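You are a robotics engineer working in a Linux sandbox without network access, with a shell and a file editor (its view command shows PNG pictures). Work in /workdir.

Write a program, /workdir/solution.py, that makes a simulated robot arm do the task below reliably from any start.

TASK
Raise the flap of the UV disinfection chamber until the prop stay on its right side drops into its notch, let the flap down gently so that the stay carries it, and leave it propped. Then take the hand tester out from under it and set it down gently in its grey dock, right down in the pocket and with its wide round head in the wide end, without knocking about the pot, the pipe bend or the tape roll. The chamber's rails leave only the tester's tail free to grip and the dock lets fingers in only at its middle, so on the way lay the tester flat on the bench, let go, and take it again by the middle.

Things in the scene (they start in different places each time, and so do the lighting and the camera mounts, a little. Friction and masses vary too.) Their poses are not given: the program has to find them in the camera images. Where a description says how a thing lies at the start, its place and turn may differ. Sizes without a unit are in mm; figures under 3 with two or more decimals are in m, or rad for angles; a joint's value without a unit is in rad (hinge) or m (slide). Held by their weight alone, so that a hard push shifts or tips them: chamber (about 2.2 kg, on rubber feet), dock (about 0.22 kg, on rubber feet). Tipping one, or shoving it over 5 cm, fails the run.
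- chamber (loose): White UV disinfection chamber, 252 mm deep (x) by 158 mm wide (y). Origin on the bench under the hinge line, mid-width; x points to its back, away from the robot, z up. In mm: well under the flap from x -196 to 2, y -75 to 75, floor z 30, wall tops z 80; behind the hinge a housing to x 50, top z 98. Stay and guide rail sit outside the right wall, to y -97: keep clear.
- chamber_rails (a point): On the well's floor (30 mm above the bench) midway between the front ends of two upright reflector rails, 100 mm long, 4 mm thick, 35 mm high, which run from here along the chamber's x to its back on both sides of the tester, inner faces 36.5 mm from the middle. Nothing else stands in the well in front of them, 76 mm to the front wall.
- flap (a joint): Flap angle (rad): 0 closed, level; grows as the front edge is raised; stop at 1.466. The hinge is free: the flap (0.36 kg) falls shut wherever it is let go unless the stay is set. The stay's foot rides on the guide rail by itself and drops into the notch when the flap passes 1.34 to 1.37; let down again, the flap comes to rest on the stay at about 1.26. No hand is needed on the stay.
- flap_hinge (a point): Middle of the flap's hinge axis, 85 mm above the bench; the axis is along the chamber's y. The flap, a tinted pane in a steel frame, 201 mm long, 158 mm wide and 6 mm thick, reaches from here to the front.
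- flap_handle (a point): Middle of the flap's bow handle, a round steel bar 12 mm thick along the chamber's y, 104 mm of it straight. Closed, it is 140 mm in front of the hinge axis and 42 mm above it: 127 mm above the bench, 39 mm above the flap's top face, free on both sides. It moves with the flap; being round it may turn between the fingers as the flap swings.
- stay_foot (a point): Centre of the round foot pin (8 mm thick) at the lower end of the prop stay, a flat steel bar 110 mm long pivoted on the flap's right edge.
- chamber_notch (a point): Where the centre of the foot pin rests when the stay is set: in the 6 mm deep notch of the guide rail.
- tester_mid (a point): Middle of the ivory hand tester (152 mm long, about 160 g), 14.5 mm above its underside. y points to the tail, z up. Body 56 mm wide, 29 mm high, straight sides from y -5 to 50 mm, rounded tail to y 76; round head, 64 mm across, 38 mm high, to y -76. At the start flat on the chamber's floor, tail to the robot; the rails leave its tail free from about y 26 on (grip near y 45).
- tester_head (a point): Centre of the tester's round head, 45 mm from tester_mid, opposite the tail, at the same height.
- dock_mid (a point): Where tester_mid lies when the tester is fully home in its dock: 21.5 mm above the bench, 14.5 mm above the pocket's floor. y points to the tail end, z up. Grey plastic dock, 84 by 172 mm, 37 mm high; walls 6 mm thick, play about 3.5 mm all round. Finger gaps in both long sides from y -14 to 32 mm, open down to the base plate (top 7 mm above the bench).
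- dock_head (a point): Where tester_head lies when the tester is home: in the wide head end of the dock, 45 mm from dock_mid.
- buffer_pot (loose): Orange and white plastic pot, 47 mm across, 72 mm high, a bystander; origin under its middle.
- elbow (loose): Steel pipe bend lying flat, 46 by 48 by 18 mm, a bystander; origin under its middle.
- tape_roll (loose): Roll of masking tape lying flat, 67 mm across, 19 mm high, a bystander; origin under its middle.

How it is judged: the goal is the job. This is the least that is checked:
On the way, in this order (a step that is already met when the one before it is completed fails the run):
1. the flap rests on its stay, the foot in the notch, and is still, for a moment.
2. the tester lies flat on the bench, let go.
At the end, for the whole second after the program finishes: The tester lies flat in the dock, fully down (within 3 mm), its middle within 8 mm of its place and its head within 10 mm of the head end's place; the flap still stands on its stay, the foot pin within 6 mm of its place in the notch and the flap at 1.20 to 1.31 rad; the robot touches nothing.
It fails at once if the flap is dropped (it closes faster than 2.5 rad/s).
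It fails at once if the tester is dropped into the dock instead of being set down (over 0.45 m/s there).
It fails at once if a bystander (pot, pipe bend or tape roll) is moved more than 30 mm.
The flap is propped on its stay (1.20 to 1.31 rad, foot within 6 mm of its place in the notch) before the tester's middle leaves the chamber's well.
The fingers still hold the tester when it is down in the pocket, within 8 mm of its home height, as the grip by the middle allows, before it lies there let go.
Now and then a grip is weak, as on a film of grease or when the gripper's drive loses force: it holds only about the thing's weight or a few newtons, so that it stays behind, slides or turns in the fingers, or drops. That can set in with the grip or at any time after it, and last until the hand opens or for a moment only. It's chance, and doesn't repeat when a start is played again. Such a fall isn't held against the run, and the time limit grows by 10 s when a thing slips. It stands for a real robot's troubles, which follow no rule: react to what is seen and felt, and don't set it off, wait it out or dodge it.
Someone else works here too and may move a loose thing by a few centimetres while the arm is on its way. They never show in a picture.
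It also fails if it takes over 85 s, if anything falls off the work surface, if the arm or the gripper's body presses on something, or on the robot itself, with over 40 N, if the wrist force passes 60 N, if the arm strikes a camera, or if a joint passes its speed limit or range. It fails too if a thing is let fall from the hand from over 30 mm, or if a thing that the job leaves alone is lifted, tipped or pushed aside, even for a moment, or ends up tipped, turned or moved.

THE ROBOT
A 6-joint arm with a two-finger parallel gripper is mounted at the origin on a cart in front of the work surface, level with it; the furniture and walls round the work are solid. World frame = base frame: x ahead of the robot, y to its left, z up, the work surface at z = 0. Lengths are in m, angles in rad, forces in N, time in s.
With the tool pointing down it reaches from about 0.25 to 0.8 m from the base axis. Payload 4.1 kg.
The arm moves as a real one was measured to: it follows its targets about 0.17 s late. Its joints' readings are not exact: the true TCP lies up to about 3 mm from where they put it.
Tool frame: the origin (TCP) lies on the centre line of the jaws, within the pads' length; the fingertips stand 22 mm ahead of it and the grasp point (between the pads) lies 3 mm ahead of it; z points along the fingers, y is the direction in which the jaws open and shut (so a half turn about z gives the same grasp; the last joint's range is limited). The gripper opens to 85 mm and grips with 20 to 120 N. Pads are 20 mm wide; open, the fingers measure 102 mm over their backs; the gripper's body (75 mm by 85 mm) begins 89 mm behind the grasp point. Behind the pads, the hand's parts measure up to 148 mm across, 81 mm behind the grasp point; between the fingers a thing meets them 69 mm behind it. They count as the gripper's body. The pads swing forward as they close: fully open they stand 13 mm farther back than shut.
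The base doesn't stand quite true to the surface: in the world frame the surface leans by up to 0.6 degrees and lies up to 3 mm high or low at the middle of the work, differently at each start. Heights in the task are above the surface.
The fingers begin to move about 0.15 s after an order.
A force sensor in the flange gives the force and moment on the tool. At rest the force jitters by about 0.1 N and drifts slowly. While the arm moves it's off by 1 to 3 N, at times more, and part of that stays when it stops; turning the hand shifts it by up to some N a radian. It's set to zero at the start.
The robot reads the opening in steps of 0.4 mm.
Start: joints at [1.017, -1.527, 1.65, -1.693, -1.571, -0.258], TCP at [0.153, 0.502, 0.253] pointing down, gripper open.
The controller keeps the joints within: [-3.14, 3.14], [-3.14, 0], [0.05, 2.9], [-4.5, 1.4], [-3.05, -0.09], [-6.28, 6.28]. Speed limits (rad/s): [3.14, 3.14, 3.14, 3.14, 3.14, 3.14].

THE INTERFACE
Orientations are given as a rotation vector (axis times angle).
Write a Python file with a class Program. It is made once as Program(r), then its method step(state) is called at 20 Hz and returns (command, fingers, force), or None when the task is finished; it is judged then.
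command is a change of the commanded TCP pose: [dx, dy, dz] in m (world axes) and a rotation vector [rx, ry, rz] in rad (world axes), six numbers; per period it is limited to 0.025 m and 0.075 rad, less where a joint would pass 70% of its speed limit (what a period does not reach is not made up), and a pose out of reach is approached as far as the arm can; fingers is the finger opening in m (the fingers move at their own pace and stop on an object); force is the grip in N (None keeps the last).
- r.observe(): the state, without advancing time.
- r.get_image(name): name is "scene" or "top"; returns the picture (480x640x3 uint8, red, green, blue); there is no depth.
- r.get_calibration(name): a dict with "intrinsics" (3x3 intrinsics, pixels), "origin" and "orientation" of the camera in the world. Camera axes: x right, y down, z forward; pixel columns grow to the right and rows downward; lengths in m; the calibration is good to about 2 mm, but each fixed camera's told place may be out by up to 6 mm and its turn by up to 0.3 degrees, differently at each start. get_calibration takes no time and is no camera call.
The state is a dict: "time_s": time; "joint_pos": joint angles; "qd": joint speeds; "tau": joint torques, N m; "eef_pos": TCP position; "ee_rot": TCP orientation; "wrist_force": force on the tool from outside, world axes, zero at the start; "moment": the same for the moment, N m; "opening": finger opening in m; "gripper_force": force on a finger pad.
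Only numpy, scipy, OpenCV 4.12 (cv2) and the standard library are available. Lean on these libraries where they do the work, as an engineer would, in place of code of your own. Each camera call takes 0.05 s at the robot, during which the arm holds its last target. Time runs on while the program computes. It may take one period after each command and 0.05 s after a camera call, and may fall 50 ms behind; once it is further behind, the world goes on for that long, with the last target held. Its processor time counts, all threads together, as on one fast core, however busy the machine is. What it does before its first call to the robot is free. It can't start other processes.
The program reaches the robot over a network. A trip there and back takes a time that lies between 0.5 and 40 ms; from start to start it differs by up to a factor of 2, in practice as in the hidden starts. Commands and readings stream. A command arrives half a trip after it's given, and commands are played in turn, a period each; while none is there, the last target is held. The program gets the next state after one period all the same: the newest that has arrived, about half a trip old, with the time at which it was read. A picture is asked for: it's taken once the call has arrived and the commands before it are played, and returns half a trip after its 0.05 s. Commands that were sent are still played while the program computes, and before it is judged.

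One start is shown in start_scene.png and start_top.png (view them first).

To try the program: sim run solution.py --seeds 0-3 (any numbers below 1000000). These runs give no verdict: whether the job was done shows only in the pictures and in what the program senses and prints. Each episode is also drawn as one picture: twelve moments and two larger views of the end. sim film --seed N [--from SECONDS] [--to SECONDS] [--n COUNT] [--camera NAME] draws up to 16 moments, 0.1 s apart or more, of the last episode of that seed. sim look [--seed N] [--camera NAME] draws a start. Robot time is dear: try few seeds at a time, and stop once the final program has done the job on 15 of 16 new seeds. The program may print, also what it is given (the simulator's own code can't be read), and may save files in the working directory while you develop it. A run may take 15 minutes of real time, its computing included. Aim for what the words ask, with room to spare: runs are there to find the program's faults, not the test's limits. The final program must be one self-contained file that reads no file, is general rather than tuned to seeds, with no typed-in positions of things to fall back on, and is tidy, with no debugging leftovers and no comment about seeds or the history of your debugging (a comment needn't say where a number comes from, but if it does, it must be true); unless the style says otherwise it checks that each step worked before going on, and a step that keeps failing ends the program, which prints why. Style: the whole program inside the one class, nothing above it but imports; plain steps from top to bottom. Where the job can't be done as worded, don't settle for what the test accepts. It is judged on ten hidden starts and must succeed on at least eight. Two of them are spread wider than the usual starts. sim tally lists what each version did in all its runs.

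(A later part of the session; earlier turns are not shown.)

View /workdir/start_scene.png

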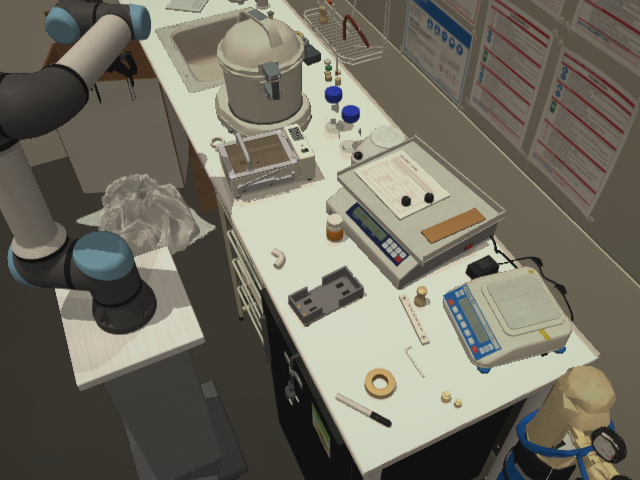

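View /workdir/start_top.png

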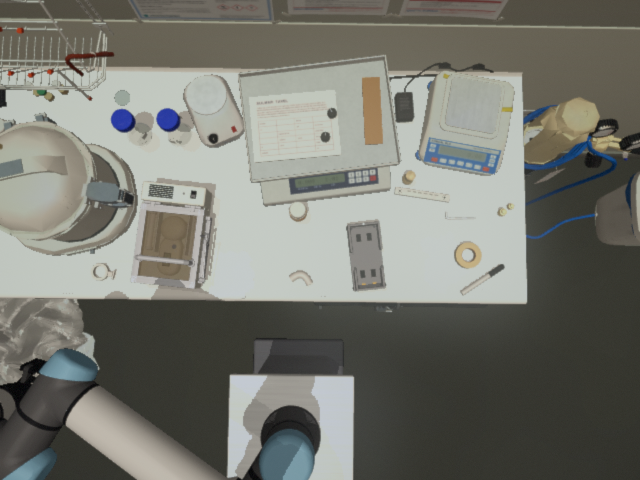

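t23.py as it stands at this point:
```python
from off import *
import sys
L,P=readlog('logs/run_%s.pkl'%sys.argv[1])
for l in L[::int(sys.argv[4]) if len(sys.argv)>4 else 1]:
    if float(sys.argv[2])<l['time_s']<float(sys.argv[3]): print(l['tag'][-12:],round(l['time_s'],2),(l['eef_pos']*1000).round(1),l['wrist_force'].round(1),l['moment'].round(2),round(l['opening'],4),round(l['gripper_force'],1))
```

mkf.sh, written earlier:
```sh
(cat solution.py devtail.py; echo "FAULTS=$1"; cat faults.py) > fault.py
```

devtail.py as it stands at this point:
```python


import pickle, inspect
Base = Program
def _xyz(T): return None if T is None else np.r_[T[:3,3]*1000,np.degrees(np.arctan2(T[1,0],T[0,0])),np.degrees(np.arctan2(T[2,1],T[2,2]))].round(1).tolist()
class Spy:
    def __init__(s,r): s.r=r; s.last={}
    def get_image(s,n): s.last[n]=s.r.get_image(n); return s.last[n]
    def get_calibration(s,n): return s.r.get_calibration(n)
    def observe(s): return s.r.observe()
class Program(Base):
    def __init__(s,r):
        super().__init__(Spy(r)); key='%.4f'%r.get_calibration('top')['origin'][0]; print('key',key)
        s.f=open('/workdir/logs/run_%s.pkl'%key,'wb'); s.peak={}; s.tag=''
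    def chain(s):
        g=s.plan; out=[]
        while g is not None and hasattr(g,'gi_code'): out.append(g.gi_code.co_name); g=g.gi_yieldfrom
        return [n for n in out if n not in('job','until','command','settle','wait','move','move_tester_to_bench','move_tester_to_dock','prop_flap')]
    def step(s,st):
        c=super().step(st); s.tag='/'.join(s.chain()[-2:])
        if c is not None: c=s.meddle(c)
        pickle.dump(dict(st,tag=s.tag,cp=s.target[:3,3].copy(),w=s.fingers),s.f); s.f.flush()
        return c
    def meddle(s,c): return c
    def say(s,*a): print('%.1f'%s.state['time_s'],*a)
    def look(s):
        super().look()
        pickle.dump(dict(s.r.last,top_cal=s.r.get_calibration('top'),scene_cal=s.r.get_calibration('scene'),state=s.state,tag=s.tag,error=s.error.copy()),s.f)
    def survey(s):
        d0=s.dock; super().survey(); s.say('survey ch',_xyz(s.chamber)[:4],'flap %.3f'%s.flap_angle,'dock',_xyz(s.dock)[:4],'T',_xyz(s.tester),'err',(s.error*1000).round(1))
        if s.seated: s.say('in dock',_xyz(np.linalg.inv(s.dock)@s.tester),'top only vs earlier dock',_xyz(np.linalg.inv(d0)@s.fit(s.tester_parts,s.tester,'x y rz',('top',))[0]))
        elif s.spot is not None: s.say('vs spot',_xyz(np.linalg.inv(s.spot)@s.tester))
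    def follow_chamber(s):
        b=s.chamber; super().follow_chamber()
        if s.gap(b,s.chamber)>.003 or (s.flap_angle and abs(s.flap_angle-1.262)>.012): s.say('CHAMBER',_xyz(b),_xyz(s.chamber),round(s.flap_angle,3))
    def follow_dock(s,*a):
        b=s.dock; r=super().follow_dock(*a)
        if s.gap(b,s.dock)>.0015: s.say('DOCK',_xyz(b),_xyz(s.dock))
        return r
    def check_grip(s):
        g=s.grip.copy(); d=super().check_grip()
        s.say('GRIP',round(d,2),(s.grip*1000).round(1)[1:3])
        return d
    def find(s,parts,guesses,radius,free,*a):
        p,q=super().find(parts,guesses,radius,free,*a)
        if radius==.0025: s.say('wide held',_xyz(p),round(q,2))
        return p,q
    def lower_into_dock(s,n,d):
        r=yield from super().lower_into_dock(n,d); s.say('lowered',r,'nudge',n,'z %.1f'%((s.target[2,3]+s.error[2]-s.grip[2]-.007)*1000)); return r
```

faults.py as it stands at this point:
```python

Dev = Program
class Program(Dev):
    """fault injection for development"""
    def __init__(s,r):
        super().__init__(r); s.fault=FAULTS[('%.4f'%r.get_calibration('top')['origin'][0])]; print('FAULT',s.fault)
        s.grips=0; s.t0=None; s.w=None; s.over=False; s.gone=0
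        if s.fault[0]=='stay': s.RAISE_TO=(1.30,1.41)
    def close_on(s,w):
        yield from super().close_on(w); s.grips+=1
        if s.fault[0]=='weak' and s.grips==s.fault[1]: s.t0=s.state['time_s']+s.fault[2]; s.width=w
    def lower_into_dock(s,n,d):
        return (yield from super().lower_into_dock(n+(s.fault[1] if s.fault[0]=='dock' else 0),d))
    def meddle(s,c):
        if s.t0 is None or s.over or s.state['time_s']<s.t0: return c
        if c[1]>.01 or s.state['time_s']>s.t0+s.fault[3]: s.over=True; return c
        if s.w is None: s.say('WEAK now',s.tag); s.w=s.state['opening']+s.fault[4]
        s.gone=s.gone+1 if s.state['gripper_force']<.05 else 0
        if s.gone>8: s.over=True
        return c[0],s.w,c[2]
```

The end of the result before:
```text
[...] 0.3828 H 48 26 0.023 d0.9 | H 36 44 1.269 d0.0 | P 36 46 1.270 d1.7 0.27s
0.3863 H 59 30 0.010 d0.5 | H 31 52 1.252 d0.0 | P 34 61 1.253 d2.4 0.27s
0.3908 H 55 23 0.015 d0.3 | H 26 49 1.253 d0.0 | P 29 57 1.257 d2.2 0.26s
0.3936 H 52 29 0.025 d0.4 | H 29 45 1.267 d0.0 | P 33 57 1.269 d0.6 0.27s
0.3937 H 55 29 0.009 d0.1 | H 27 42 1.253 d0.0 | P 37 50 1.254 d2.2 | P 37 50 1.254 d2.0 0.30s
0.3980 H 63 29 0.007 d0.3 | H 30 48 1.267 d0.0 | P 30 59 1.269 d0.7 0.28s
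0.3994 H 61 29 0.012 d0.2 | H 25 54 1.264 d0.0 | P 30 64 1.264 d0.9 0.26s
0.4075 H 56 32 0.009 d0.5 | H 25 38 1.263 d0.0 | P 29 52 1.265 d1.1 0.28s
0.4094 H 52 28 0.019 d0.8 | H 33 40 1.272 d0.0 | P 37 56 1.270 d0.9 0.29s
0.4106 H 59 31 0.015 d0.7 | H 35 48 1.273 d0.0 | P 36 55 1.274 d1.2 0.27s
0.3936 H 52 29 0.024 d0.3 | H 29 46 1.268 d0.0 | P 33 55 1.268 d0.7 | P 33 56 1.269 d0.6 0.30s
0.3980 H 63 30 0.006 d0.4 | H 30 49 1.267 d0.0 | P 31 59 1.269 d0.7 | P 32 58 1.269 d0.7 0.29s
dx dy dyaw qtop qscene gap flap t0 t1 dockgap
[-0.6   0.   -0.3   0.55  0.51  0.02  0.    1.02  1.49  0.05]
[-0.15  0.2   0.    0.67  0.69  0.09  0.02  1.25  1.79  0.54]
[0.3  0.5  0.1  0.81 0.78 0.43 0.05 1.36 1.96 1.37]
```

```bash
cd /workdir && sed -i "s/(s.flap_angle and abs/(s.flap_angle>.2 and abs/" devtail.py && cat >> devtail.py <<'EOF'
    def measure_flap(s,*a):
        super().measure_flap(*a)
        if a[0]: s.say('eased flap %.3f'%s.flap_angle)
EOF
ls -tr --full-time more | awk '{print $7,$9}' | head -45 | tr '\n' ' '; echo; ls more | sort | awk '{print NR+99,$0}' | egrep '^(100|124|128|132|136|137|106|121) '; sim look --seed 100 --camera top
```

```text
  07:33:49.354384855 s4049496_2511.pkl 07:33:49.718895294 s3787472_2514.pkl 07:33:49.763402561 s3658134_2513.pkl 07:33:49.940930410 s3757518_2508.pkl 07:33:56.118434342 s3810805_2543.pkl 07:33:57.294734102 s3803117_2552.pkl 07:33:57.302689742 s3568653_2549.pkl 07:33:57.478038001 s3926086_2546.pkl 07:34:03.482524313 s3657047_2575.pkl 07:34:04.359642871 s3728911_2578.pkl 07:34:04.734866639 s4069045_2584.pkl 07:34:04.826576263 s3629402_2581.pkl 07:34:10.523363174 s3697257_2607.pkl 07:34:12.153946074 s4125331_2610.pkl 07:34:12.453631069 s3779140_2613.pkl 07:34:12.599652480 s3878980_2616.pkl 07:34:17.262083442 s3968360_2640.pkl 07:34:18.969926280 s4071637_2643.pkl 07:34:19.895602645 s3762897_2649.pkl 07:34:20.070629825 s3910393_2646.pkl 07:34:25.301946555 s4044232_2672.pkl 07:34:26.216137858 s3659533_2675.pkl 07:34:27.293946628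 s3728934_2678.pkl 07:34:28.697120380 s3870340_2686.pkl 07:34:32.366200612 s4032157_2704.pkl 07:34:33.610630587 s3956158_2707.pkl 07:34:35.152919206 s4047023_2710.pkl 07:34:36.029946947 s3933979_2723.pkl 07:34:39.626788189 s3941144_2736.pkl 07:34:40.438136231 s3789702_2739.pkl 07:34:43.353947215 s3744068_2750.pkl 07:34:43.771975872 s3898641_2742.pkl 07:34:47.958662802 s3908408_2770.pkl 07:34:48.421947400 s3931619_2773.pkl 07:34:51.054898948 s4122992_2786.pkl 07:34:51.618520584 s3797105_2789.pkl 07:34:55.834972073 s3953256_2802.pkl 07:34:56.344294642 s3700679_2804.pkl 07:34:57.785903337 s3938971_2813.pkl 07:34:58.802861076 s4200081_2821.pkl 
100 s3568653_2549.pkl
106 s3700679_2804.pkl
121 s3908408_2770.pkl
124 s3931619_2773.pkl
128 s3953256_2802.pkl
132 s4044232_2672.pkl
136 s4071637_2643.pkl
137 s4122992_2786.pkl
picture: /workdir/pics/look_2.png
```

```bash
cd /workdir && python3 - <<'EOF'
s=open('faults.py').read()
s=s.replace("if s.gone>8: s.over=True","if s.gone>8 and s.fault[1]>1: s.over=True")
s+='''    def measure_flap(s,*a):
        super().measure_flap(*a)
        if a[0] and s.fault[0]=='blind': s.flap_angle=1.2
    def free_spot(s,taken=None):
        p=super().free_spot(taken)
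        if s.fault[0]=='blocked' and taken is None and not s.over:
            s.over=True; return s.frame(*(s.dock@[0,-.13,0,1])[:2],rz=np.pi/2) if 0 else s.frame(*(s.dock@[-.045,0,0,1])[:2],rz=np.pi/2)
        return p
'''
open('faults.py','w').write(s)
EOF
sh mkf.sh "{'0.3701':('blind',),'0.4044':('none',),'0.4123':('weak',1,0.0,1.2,0.014),'0.3797':('weak',1,0.0,1.2,0.014),'0.4072':('weak',2,5.5,0.35,0.0022),'0.3953':('blocked',)}" && sim run fault.py --seeds 137,120,134,117,136 2>&1 | tail -120
```

```text
seed 137: ran (68.33 s, 3.86 s of it while the program computed)
  peaks (forces smoothed over 0.04 s; joint_speed as a share of its limit): {'wrist_N': 21.65, 'joint_speed': 0.51}; upsets: ['dock was moved 26 mm at 40.6 s']
  printed:
    key 0.3701
    FAULT ('blind',)
    14.1 eased flap 1.262
    19.3 eased flap 1.260
    prop_flap: the flap will go no lower
    26.1 survey ch [602.8, 252.0, 0.0, 2.6] flap 1.261 dock [459.2, -245.0, 0.0, 110.8] T [503.5, 249.0, 30.0, 93.0, 0.0] err [-5.7  1.   0. ]
    40.1 GRIP 0.0 [46.5 24. ]
    47.3 DOCK [459.2, -245.0, 0.0, 110.8, 0.0] [483.5, -252.4, 0.0, 110.8, 0.0]
    47.3 survey ch [602.9, 252.2, 0.0, 2.8] flap 1.262 dock [483.5, -252.4, 0.0, 110.8] T [465.4, 63.9, 0.0, 124.0, 0.0] err [-5.7  1.   1.1]
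    47.3 vs spot [-1.0, 1.4, 0.0, -0.4, 0.0]
    55.7 GRIP 0.0 [10.4 25.9]
    62.5 lowered True nudge 0.0 z 0.6
    66.5 survey ch [602.9, 252.0, 0.0, 2.7] flap 1.262 dock [483.1, -252.9, 0.0, 110.8] T [483.3, -252.3, 7.0, 110.8, 0.0] err [-5.9  1.1  1.1]
    66.5 in dock [0.5, -0.4, 7.0, 0.0, 0.0] top only vs earlier dock [-0.1, 0.7, 7.0, -0.3, 0.0]
    Done: the flap is propped and the tester is in its dock.
seed 120: ran (65.48 s, 5.09 s of it while the program computed)
  peaks (forces smoothed over 0.04 s; joint_speed as a share of its limit): {'wrist_N': 16.53, 'joint_speed': 0.43}
  printed:
    key 0.4044
    FAULT ('none',)
    14.2 eased flap 1.273
    17.5 CHAMBER [629.1, 219.6, 0.0, 4.7, 0.0] [628.0, 217.9, 0.0, 6.2, 0.0] 1.271
    17.5 survey ch [628.0, 217.9, 0.0, 6.2] flap 1.271 dock [489.6, -202.6, 0.0, 88.6] T [528.7, 210.1, 30.0, 95.7, 0.0] err [-0.5 -7.  -0.1]
    35.1 GRIP 0.0 [46.8 33.6]
    44.5 survey ch [628.1, 217.7, 0.0, 6.2] flap 1.271 dock [489.6, -202.6, 0.0, 88.6] T [461.9, -342.6, 0.0, 100.0, 0.0] err [-0.7 -7.1  2.6]
    44.5 vs spot [-2.8, 2.8, 0.0, 1.4, 0.0]
    52.9 GRIP 0.0 [12.5 26.1]
    59.8 lowered True nudge 0.0 z -2.2
    63.7 survey ch [628.1, 217.7, 0.0, 6.1] flap 1.271 dock [488.9, -202.8, 0.0, 88.6] T [488.9, -204.3, 7.0, 90.5, 0.0] err [-0.5 -7.2  2.6]
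    63.7 in dock [-1.5, 0.0, 7.0, 1.8, 0.0] top only vs earlier dock [-2.2, 1.1, 7.0, 1.6, 0.0]
    Done: the flap is propped and the tester is in its dock.
seed 134: ran (83.55 s, 4.59 s of it while the program computed)
  peaks (forces smoothed over 0.04 s; joint_speed as a share of its limit): {'wrist_N': 44.03, 'joint_speed': 0.48}; upsets: ['dock was moved 31 mm at 69.0 s']
  printed:
    key 0.4123
    FAULT ('weak', 1, 0.0, 1.2, 0.014)
    7.5 WEAK now swing
    14.5 eased flap 1.207
    prop_flap: no firm grip: 0 N at 0 mm
    22.4 CHAMBER [649.0, 206.6, 0.0, -5.4, 0.0] [660.8, 206.3, 0.0, -5.2, 0.0] 0.027
    22.4 survey ch [660.8, 206.3, 0.0, -5.2] flap 0.027 dock [497.2, -220.6, 0.0, 64.2] T None err [ 0.4 -8.1 -0.1]
    35.9 eased flap 1.266
    39.4 survey ch [659.3, 206.7, 0.0, -5.2] flap 1.268 dock [497.2, -220.6, 0.0, 64.2] T [559.9, 217.0, 30.0, 84.2, 0.0] err [ 0.5 -8.1 -0.1]
    53.7 GRIP 0.05 [47.2 26. ]
    61.9 survey ch [659.3, 206.7, 0.0, -5.2] flap 1.267 dock [497.2, -220.6, 0.0, 64.2] T [512.1, 50.3, 0.0, 124.9, 0.0] err [ 0.5 -8.  -1.1]
    61.9 vs spot [-2.2, 3.3, 0.0, 0.5, 0.0]
    70.5 DOCK [497.2, -220.6, 0.0, 64.2, 0.0] [469.1, -233.3, 0.0, 64.3, 0.0]
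    70.5 GRIP 0.0 [11.1 26. ]
    77.7 lowered True nudge 0.0 z -1.9
    81.7 survey ch [659.4, 206.8, 0.0, -5.3] flap 1.268 dock [468.6, -233.3, 0.0, 64.3] T [468.8, -234.6, 7.0, 65.4, 0.0] err [ 0.4 -8.1 -1.1]
    81.7 in dock [-1.0, -0.8, 7.0, 1.1, 0.0] top only vs earlier dock [-1.8, -0.2, 7.0, 0.9, 0.0]
    Done: the flap is propped and the tester is in its dock.
seed 117: ran (61.68 s, 4.11 s of it while the program computed)
  peaks (forces smoothed over 0.04 s; joint_speed as a share of its limit): {'wrist_N': 20.97, 'joint_speed': 0.42}; upsets: ['dock was moved 29 mm at 29.6 s']
  printed:
    key 0.4072
    FAULT ('weak', 2, 5.5, 0.35, 0.0022)
    14.0 eased flap 1.261
    17.2 survey ch [581.5, 222.3, 0.0, 1.4] flap 1.266 dock [492.0, -171.6, 0.0, 77.4] T [481.3, 218.0, 30.0, 92.3, 0.0] err [-1.7  3.3  0. ]
    30.1 WEAK now lay_down/carry
    32.2 wide held [437.2, -297.1, 66.3, 90.0, 32.7] 0.43
    32.2 GRIP 0.57 [55.  24.6]
    41.1 DOCK [492.0, -171.6, 0.0, 77.4, 0.0] [505.6, -146.4, 0.0, 77.5, 0.0]
    41.1 survey ch [581.5, 222.2, 0.0, 1.4] flap 1.265 dock [505.6, -146.4, 0.0, 77.5] T [441.4, -302.7, 0.0, 90.4, 0.0] err [-2.   3.1 -4.5]
    41.1 vs spot [-1.4, 10.3, 0.0, 0.4, 0.0]
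    49.6 GRIP 0.0 [10.  27.4]
    56.2 lowered True nudge 0.0 z -1.3
    59.9 survey ch [581.5, 222.3, 0.0, 1.4] flap 1.266 dock [504.9, -146.6, 0.0, 77.5] T [505.3, -146.4, 7.0, 78.1, 0.0] err [-1.8  3.1 -4.5]
    59.9 in dock [0.2, -0.3, 7.0, 0.6, 0.0] top only vs earlier dock [-0.3, 0.5, 7.0, 0.4, 0.0]
    Done: the flap is propped and the tester is in its dock.
seed 136: stopped at 38.73 s: the force at the wrist passed 60 N (38.73 s, 3.11 s of it while the program computed)
  peaks (forces smoothed over 0.04 s; joint_speed as a share of its limit): {'wrist_N': 64.25, 'joint_speed': 0.44}; upsets: ['dock was moved 29 mm at 30.3 s']
  printed:
    key 0.3953
    FAULT ('blocked',)
    14.0 eased flap 1.262
    17.3 survey ch [616.1, 257.5, 0.0, -5.3] flap 1.262 dock [466.8, -101.5, 0.0, 66.4] T [520.1, 266.6, 30.0, 84.8, 0.0] err [ 2.3  5.4 -0.2]
    32.2 GRIP 0.06 [45.1 24. ]
    35.7 wide held [450.9, -140.8, 116.9, 90.0, -4.9] 0.53
    35.7 GRIP 0.0 [45.3 24. ]
    36.7 wide held [450.6, -140.3, 116.1, 90.0, -4.1] 0.48
    36.7 GRIP -0.07 [49. 24.]
seed 117 drawn, picture: /workdir/pics/film_88_117.png
seed 120 drawn, picture: /workdir/pics/film_88_120.png
seed 134 drawn, picture: /workdir/pics/film_88_134.png
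seed 136 drawn, picture: /workdir/pics/film_88_136.png
seed 137 drawn, picture: /workdir/pics/film_88_137.png
5 run
```

```bash
cd /workdir && python3 t23.py 0.3953 32 39 2; sim film --seed 136 --from 33 --to 38.7 --n 8 --camera scene
```

```bash
cd /workdir && python3 t23.py 0.4123 7 22 5; sim film --seed 134 --from 7.5 --to 21 --n 12 --camera scene
```

```text
lay_down 32.03 [ 401.2 -147.7  118.7] [ 0.6  1.7 -1.7] [-0.01  0.08  0.06] 0.0535 31.7
lay_down 32.26 [ 401.2 -147.8  118.7] [ 0.4  1.6 -1.7] [-0.02  0.07  0.06] 0.0535 31.7
lay_down 32.36 [ 401.2 -147.8  118.5] [ 0.5  1.4 -1.6] [-0.02  0.06  0.06] 0.0535 31.7
lay_down 32.46 [ 401.2 -147.9  117.3] [ 0.4  1.6 -1.4] [-0.01  0.08  0.06] 0.0535 31.7
lay_down 32.56 [ 401.3 -147.9  114.3] [ 0.5  1.9 -1.4] [-0.03  0.07  0.05] 0.0535 31.7
lay_down 32.66 [ 401.2 -147.8  109.3] [ 0.7  1.9 -1.1] [-0.02  0.11  0.07] 0.0535 31.7
lay_down 32.76 [ 401.  -147.8  103.1] [ 0.5  1.5 -1.5] [-0.02  0.15  0.06] 0.0535 31.7
lay_down 32.86 [ 400.9 -147.7   96.5] [ 0.8  1.7 -1.6] [-0.02  0.19  0.06] 0.0535 31.7
lay_down 32.96 [ 400.9 -147.7   89.8] [ 0.7  1.2 -1.7] [-0.03  0.2   0.06] 0.0535 31.7
lay_down 33.06 [ 400.9 -147.7   83.1] [ 0.4  1.  -1.4] [-0.01  0.19  0.05] 0.0535 31.7
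lay_down 33.16 [ 400.9 -147.7   76.3] [ 0.4  1.1 -2. ] [-0.01  0.2   0.06] 0.0535 31.7
lay_down 33.26 [ 400.9 -147.7   69.5] [ 0.2  1.  -1.6] [-0.02  0.19  0.06] 0.0535 31.7
lay_down 33.36 [ 400.9 -147.7   62.7] [ 0.5  2.1 -1.3] [-0.04  0.19  0.07] 0.0535 31.7
lay_down 33.46 [ 402.2 -149.1   58. ] [-8.5  2.8 46.7] [ 0.34  1.96 -0.26] 0.0535 34.4
lay_down 33.56 [ 402.5 -149.3   57.3] [ 5.3 -3.7  7.5] [-1.58 -1.38 -0.07] 0.0535 32.1
lay_down 33.66 [ 401.4 -148.2   58.5] [ 0.5  1.3 -1.7] [0.02 0.23 0.05] 0.0535 31.8
lay_down 33.76 [ 401.3 -148.1   59.5] [ 0.5  1.3 -1.6] [-0.02  0.2   0.06] 0.0535 31.8
lay_down 33.86 [ 401.3 -148.    59.9] [ 0.4  1.2 -1.7] [-0.01  0.19  0.05] 0.0535 31.8
lay_down 33.96 [ 401.3 -148.    60.2] [ 0.5  1.5 -1.9] [-0.02  0.2   0.06] 0.0535 31.8
lay_down 34.06 [ 401.2 -148.    61.4] [ 0.5  1.6 -2.1] [-0.02  0.21  0.07] 0.0535 31.8
lay_down 34.16 [ 401.2 -148.    64.4] [ 0.7  1.7 -2.1] [-0.01  0.22  0.08] 0.0535 31.8
lay_down 34.26 [ 401.3 -148.    69.4] [ 0.2  1.4 -2.3] [-0.01  0.21  0.05] 0.0535 31.8
lay_down 34.36 [ 401.3 -148.1   75.5] [ 0.5  1.2 -1.7] [-0.01  0.2   0.04] 0.0535 31.8
lay_down 34.46 [ 401.3 -148.1   82. ] [ 0.6  1.7 -1.6] [-0.01  0.21  0.08] 0.0535 31.8
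lay_down 34.56 [ 401.3 -148.1   88.7] [ 0.6  1.8 -1.8] [-0.01  0.2   0.05] 0.0535 31.8
lay_down 34.66 [ 401.3 -148.1   95.4] [ 0.4  1.1 -2.6] [0.01 0.22 0.05] 0.0535 31.8
lay_down 34.76 [ 401.3 -148.1  102.2] [ 0.6  1.5 -2.4] [0.   0.2  0.05] 0.0535 31.8
lay_down 34.86 [ 401.3 -148.1  109. ] [ 0.5  1.7 -2.4] [-0.02  0.2   0.06] 0.0535 31.8
lay_down 34.96 [ 401.4 -148.1  115.7] [ 0.4  1.9 -2.5] [-0.01  0.2   0.06] 0.0535 31.8
lay_down 35.06 [ 401.4 -148.1  122.4] [ 0.2  2.1 -2.1] [-0.01  0.21  0.05] 0.0535 31.8
lay_down 35.16 [ 401.4 -148.1  128.7] [ 0.5  1.6 -1.4] [-0.01  0.2   0.05] 0.0535 31.8
lay_down 35.26 [ 401.4 -148.1  133.4] [-0.   1.3 -1.6] [0.   0.19 0.05] 0.0535 31.8
lay_down 35.36 [ 401.4 -148.1  136.1] [ 0.4  1.6 -1.9] [0.   0.21 0.05] 0.0535 31.8
lay_down 35.46 [ 401.3 -148.1  137.3] [ 0.5  1.5 -2. ] [-0.    0.21  0.06] 0.0535 31.8
lay_down 35.56 [ 401.3 -148.   137.7] [ 0.6  1.4 -2.3] [-0.    0.22  0.07] 0.0535 31.8
y_down/carry 36.18 [ 401.3 -148.   137.8] [ 0.5  1.4 -2.4] [0.01 0.21 0.06] 0.0535 31.8
y_down/carry 36.28 [ 401.2 -148.   137.8] [ 0.5  1.6 -2.4] [-0.    0.23  0.06] 0.0535 31.8
y_down/carry 36.38 [ 401.2 -147.9  137.7] [ 0.6  1.5 -2.3] [-0.01  0.21  0.07] 0.0535 31.8
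y_down/carry 36.48 [ 401.1 -147.8  137.8] [ 0.4  1.4 -1.8] [-0.01  0.17  0.07] 0.0535 31.8
lay_down 36.58 [ 401.  -147.6  137.8] [ 1.   1.8 -2.2] [-0.    0.13  0.07] 0.0535 31.8
lay_down 37.21 [ 400.8 -147.3  137.8] [ 0.7  1.5 -1.9] [-0.01  0.08  0.07] 0.0535 31.8
lay_down 37.31 [ 400.9 -147.3  137.6] [ 0.7  1.5 -1.8] [-0.01  0.09  0.08] 0.0535 31.8
lay_down 37.41 [ 400.9 -147.4  136.4] [ 0.5  1.3 -1.2] [-0.02  0.07  0.06] 0.0535 31.8
lay_down 37.51 [ 400.9 -147.4  133.3] [ 0.6  1.5 -1.3] [-0.01  0.06  0.07] 0.0535 31.8
lay_down 37.61 [ 400.8 -147.4  128.2] [ 0.3  1.3 -1.2] [-0.04  0.03  0.07] 0.0535 31.8
lay_down 37.71 [ 400.8 -147.3  122. ] [ 0.2  1.6 -1.4] [-0.02  0.01  0.06] 0.0535 31.8
lay_down 37.81 [ 400.8 -147.3  115.3] [ 0.5  1.2 -1.2] [-0.02  0.    0.08] 0.0535 31.8
lay_down 37.91 [ 400.7 -147.3  108.4] [ 0.4  0.6 -1.5] [-0.03 -0.04  0.04] 0.0535 31.8
lay_down 38.01 [ 400.7 -147.3  101.5] [ 0.2  1.6 -1.7] [-0.02 -0.06  0.06] 0.0535 31.8
lay_down 38.11 [ 400.7 -147.3   94.6] [ 0.9  0.9 -1.9] [-0.02 -0.07  0.05] 0.0535 31.8
lay_down 38.21 [ 400.7 -147.3   87.7] [ 0.   1.5 -1.4] [-0.01 -0.08  0.05] 0.0535 31.8
lay_down 38.31 [ 400.7 -147.2   80.7] [ 0.1  1.3 -1.6] [-0.03 -0.07  0.05] 0.0535 31.8
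lay_down 38.41 [ 400.7 -147.3   73.8] [ 0.7  1.7 -0.9] [-0.04 -0.09  0.07] 0.0535 31.8
lay_down 38.51 [ 400.7 -147.3   66.8] [ 0.3  1.8 -1.3] [-0.03 -0.08  0.06] 0.0535 31.8
lay_down 38.61 [ 400.7 -147.4   60. ] [-6.3  2.8 13. ] [0.12 1.96 0.02] 0.0535 33.0
lay_down 38.71 [ 401.  -147.6   54. ] [-17.2  19.7  64.1] [ 6.02  6.28 -0.12] 0.0535 44.3
picture: /workdir/pics/part_1_136.png
```

```text
_on/close_on 7.17 [508.4 211.7 128.9] [-1.1 -0.6  0.9] [-0.61  0.6   0.17] 0.0103 20.1
_on/close_on 7.42 [508.4 211.7 129. ] [-0.4 -0.3  0.5] [-0.62  0.42  0.1 ] 0.0103 20.0
swing 7.67 [508.4 211.7 129.1] [ 0.8  0.3 -0.6] [-0.56  0.03  0.01] 0.015 0.0
swing 7.92 [510.3 211.5 134.6] [ 0.7  0.1 -1.5] [-0.57  0.04  0.02] 0.0242 0.0
swing 8.18 [515.5 211.  147.2] [-2.8  1.4 -3.9] [-0.61  1.04  0.38] 0.0242 1.8
swing 8.43 [521.3 210.5 160.1] [-14.2  -1.    1.8] [-0.67  4.17  1.52] 0.0242 7.2
swing 8.68 [528.8 209.9 173.1] [-25.6  -2.7   9. ] [-0.26  7.65  2.73] 0.0242 13.2
swing 8.93 [538.  209.1 186.4] [-19.6   2.7   6.6] [0.86 5.67 1.94] 0.0127 9.8
swing 9.18 [550.  207.5 198.4] [-18.1  -0.2  10. ] [0.36 5.78 2.02] 0.0091 23.6
swing 9.43 [561.3 206.6 209.8] [-29.5  -2.9  23.6] [1.09 9.49 3.26] 0.0091 24.3
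swing 9.68 [574.4 205.3 221.1] [-29.3  -2.2  30.3] [2.03 9.95 3.27] 0.0091 24.1
swing 9.93 [588.9 203.8 231.4] [-21.9   0.5  29.5] [2.65 8.08 2.44] 0.0091 22.7
swing 10.18 [604.2 202.3 239.8] [-15.3   2.2  25.1] [2.72 5.89 1.57] 0.0091 21.0
swing 10.43 [619.7 200.7 246. ] [-10.4   2.8  20.1] [2.39 4.09 0.93] 0.0091 20.2
swing 10.68 [635.4 199.2 250.1] [-5.1  2.9 13.9] [1.77 2.33 0.43] 0.0091 20.4
swing 10.93 [651.  197.7 252. ] [-3.   3.6 11.7] [1.8  1.64 0.15] 0.0091 21.7
swing 11.18 [665.2 196.5 252.4] [-2.   4.7  8.5] [ 1.66  1.02 -0.04] 0.0091 22.4
swing 11.43 [670.7 196.  252.2] [-0.9  4.3  6.5] [ 1.31  0.76 -0.06] 0.0091 22.7
swing 11.68 [671.1 196.  252.2] [-0.9  4.4  5.6] [ 1.26  0.74 -0.05] 0.0091 22.6
swing 11.93 [671.2 196.1 252.2] [-0.8  4.6  4.8] [ 1.2   0.64 -0.04] 0.0091 22.6
swing 12.18 [669.9 196.2 252.3] [-0.4  4.5  2. ] [ 0.83  0.25 -0.11] 0.0091 22.4
swing 12.43 [665.7 196.7 252.5] [ 0.2  4.1 -2.8] [ 0.26 -0.28 -0.14] 0.0091 22.1
swing 12.68 [660.6 197.2 252.5] [ 0.7  3.1 -5.8] [-0.22 -0.81 -0.17] 0.0091 21.9
swing 12.93 [655.5 197.7 252.2] [ 1.5  3.7 -5.5] [-0.12 -0.91 -0.25] 0.0091 21.8
swing 13.18 [652.3 198.  252.1] [ 1.9  2.6 -5.6] [-0.46 -1.14 -0.23] 0.0091 21.7
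swing 13.43 [651.8 198.1 252. ] [ 2.   2.5 -4.8] [-0.44 -1.08 -0.21] 0.0091 21.8
ease_fingers 13.68 [651.7 198.2 252. ] [ 1.9  2.3 -4.9] [-0.44 -1.08 -0.2 ] 0.0091 21.8
ease_fingers 13.93 [651.6 198.  252.2] [-2.3  0.7 -2.3] [-0.54  0.24  0.24] 0.0139 0.8
ease_fingers 14.18 [651.6 197.9 252.3] [-2.   0.6 -2. ] [-0.56  0.33  0.28] 0.0261 1.1
ose_on/weigh 14.54 [651.6 198.  252.3] [-0.4  0.5 -0.9] [-0.49  0.01  0.14] 0.0309 0.7
_on/close_on 14.79 [651.6 198.  252.3] [-0.4  0.2 -1. ] [-0.5   0.02  0.14] 0.0309 0.7
_on/close_on 15.04 [651.6 198.  253.2] [-2.6 -2.2 11.1] [0.08 1.66 0.57] 0.0238 5.7
_on/close_on 15.29 [651.7 197.9 255.2] [-3.8 -3.4 21. ] [0.63 2.66 0.79] 0.0131 9.8
_on/close_on 15.54 [651.6 197.7 256.4] [-2.6 -2.1 14.5] [0.35 1.75 0.54] 0.0087 7.2
_on/close_on 15.79 [651.5 197.7 257.2] [-1.2  0.1  8.5] [0.28 0.85 0.27] 0.0044 11.9
ease_fingers 16.04 [651.5 197.7 257.3] [ 0.4  0.4 -1.6] [-0.61 -0.41  0.  ] 0.0 0.0
ease_fingers 16.29 [651.5 197.6 257.5] [ 0.5  0.5 -1.3] [-0.59 -0.39  0.  ] 0.0063 0.0
ease_fingers 16.54 [651.5 197.6 257.5] [ 0.3  0.7 -1.2] [-0.59 -0.4   0.01] 0.023 0.0
ose_on/weigh 16.79 [651.5 197.7 257.5] [ 0.3  0.6 -1.2] [-0.6  -0.39  0.02] 0.0301 0.0
_on/close_on 17.04 [651.5 197.6 257.5] [ 0.2  0.4 -1.3] [-0.6  -0.39  0.01] 0.0301 0.0
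_on/close_on 17.29 [651.5 197.6 257.5] [ 0.3  0.4 -1.3] [-0.59 -0.38  0.  ] 0.023 0.0
_on/close_on 17.54 [651.5 197.6 257.5] [ 0.4  0.5 -1.3] [-0.6  -0.4   0.01] 0.0131 0.0
_on/close_on 17.79 [651.5 197.6 257.5] [ 0.3  0.6 -1.3] [-0.59 -0.39  0.01] 0.0087 0.0
_on/close_on 18.04 [651.5 197.6 257.5] [ 0.3  0.6 -1.3] [-0.61 -0.39  0.01] 0.004 0.0
ease_fingers 18.29 [651.5 197.6 257.5] [ 0.4  0.3 -1.3] [-0.59 -0.4   0.01] 0.0 0.0
ease_fingers 18.54 [651.5 197.7 257.5] [ 0.4  0.3 -1.2] [-0.6 -0.4  0. ] 0.0063 0.0
ease_fingers 18.79 [651.5 197.6 257.5] [ 0.3  0.5 -1.3] [-0.59 -0.4   0.01] 0.023 0.0
stand_back 19.04 [651.5 197.7 257.5] [ 0.4  0.4 -1.1] [-0.6  -0.41  0.01] 0.0301 0.0
stand_back 19.29 [652.1 196.5 260.4] [ 0.7  1.1 -2.1] [-0.59 -0.39  0.02] 0.0301 0.0
stand_back 19.54 [657.6 188.2 281. ] [ 0.7  0.5 -1.3] [-0.59 -0.4   0.01] 0.0301 0.0
_back/travel 19.79 [660.3 183.5 292.6] [ 0.5  0.3 -1.5] [-0.61 -0.4   0.01] 0.0301 0.0
_back/travel 20.04 [657.3 182.7 298.9] [ 0.7  0.5 -1.8] [-0.57 -0.42  0.01] 0.0301 0.0
_back/travel 20.29 [644.2 183.9 317.5] [ 1.3 -0.5  0. ] [-0.17 -0.19  0.01] 0.0301 0.0
_back/travel 20.54 [607.7 192.2 329.3] [1.6 0.5 0.5] [-0.01 -0.05  0.01] 0.0301 0.0
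_back/travel 20.79 [552.5 205.8 330.7] [ 1.3  0.3 -0.1] [ 0.   -0.01 -0.  ] 0.0301 0.0
_back/travel 21.04 [493.  218.  322.8] [-0.6  0.3  0.9] [ 0.03 -0.03 -0.01] 0.0301 0.0
_back/travel 21.29 [425.2 221.  284.9] [-2.9  0.2  0.1] [-0.   -0.01 -0.03] 0.0301 0.0
_back/travel 21.54 [354.5 220.8 236.1] [-3.7  1.9 -0.3] [-0.01  0.03 -0.04] 0.0301 0.0
_back/travel 21.79 [301.7 220.2 198.9] [-4.   2.1 -0.7] [ 0.01  0.14 -0.06] 0.0301 0.0
picture: /workdir/pics/part_2_134.png
```

View /workdir/pics/part_1_136.png

View /workdir/pics/part_2_134.png

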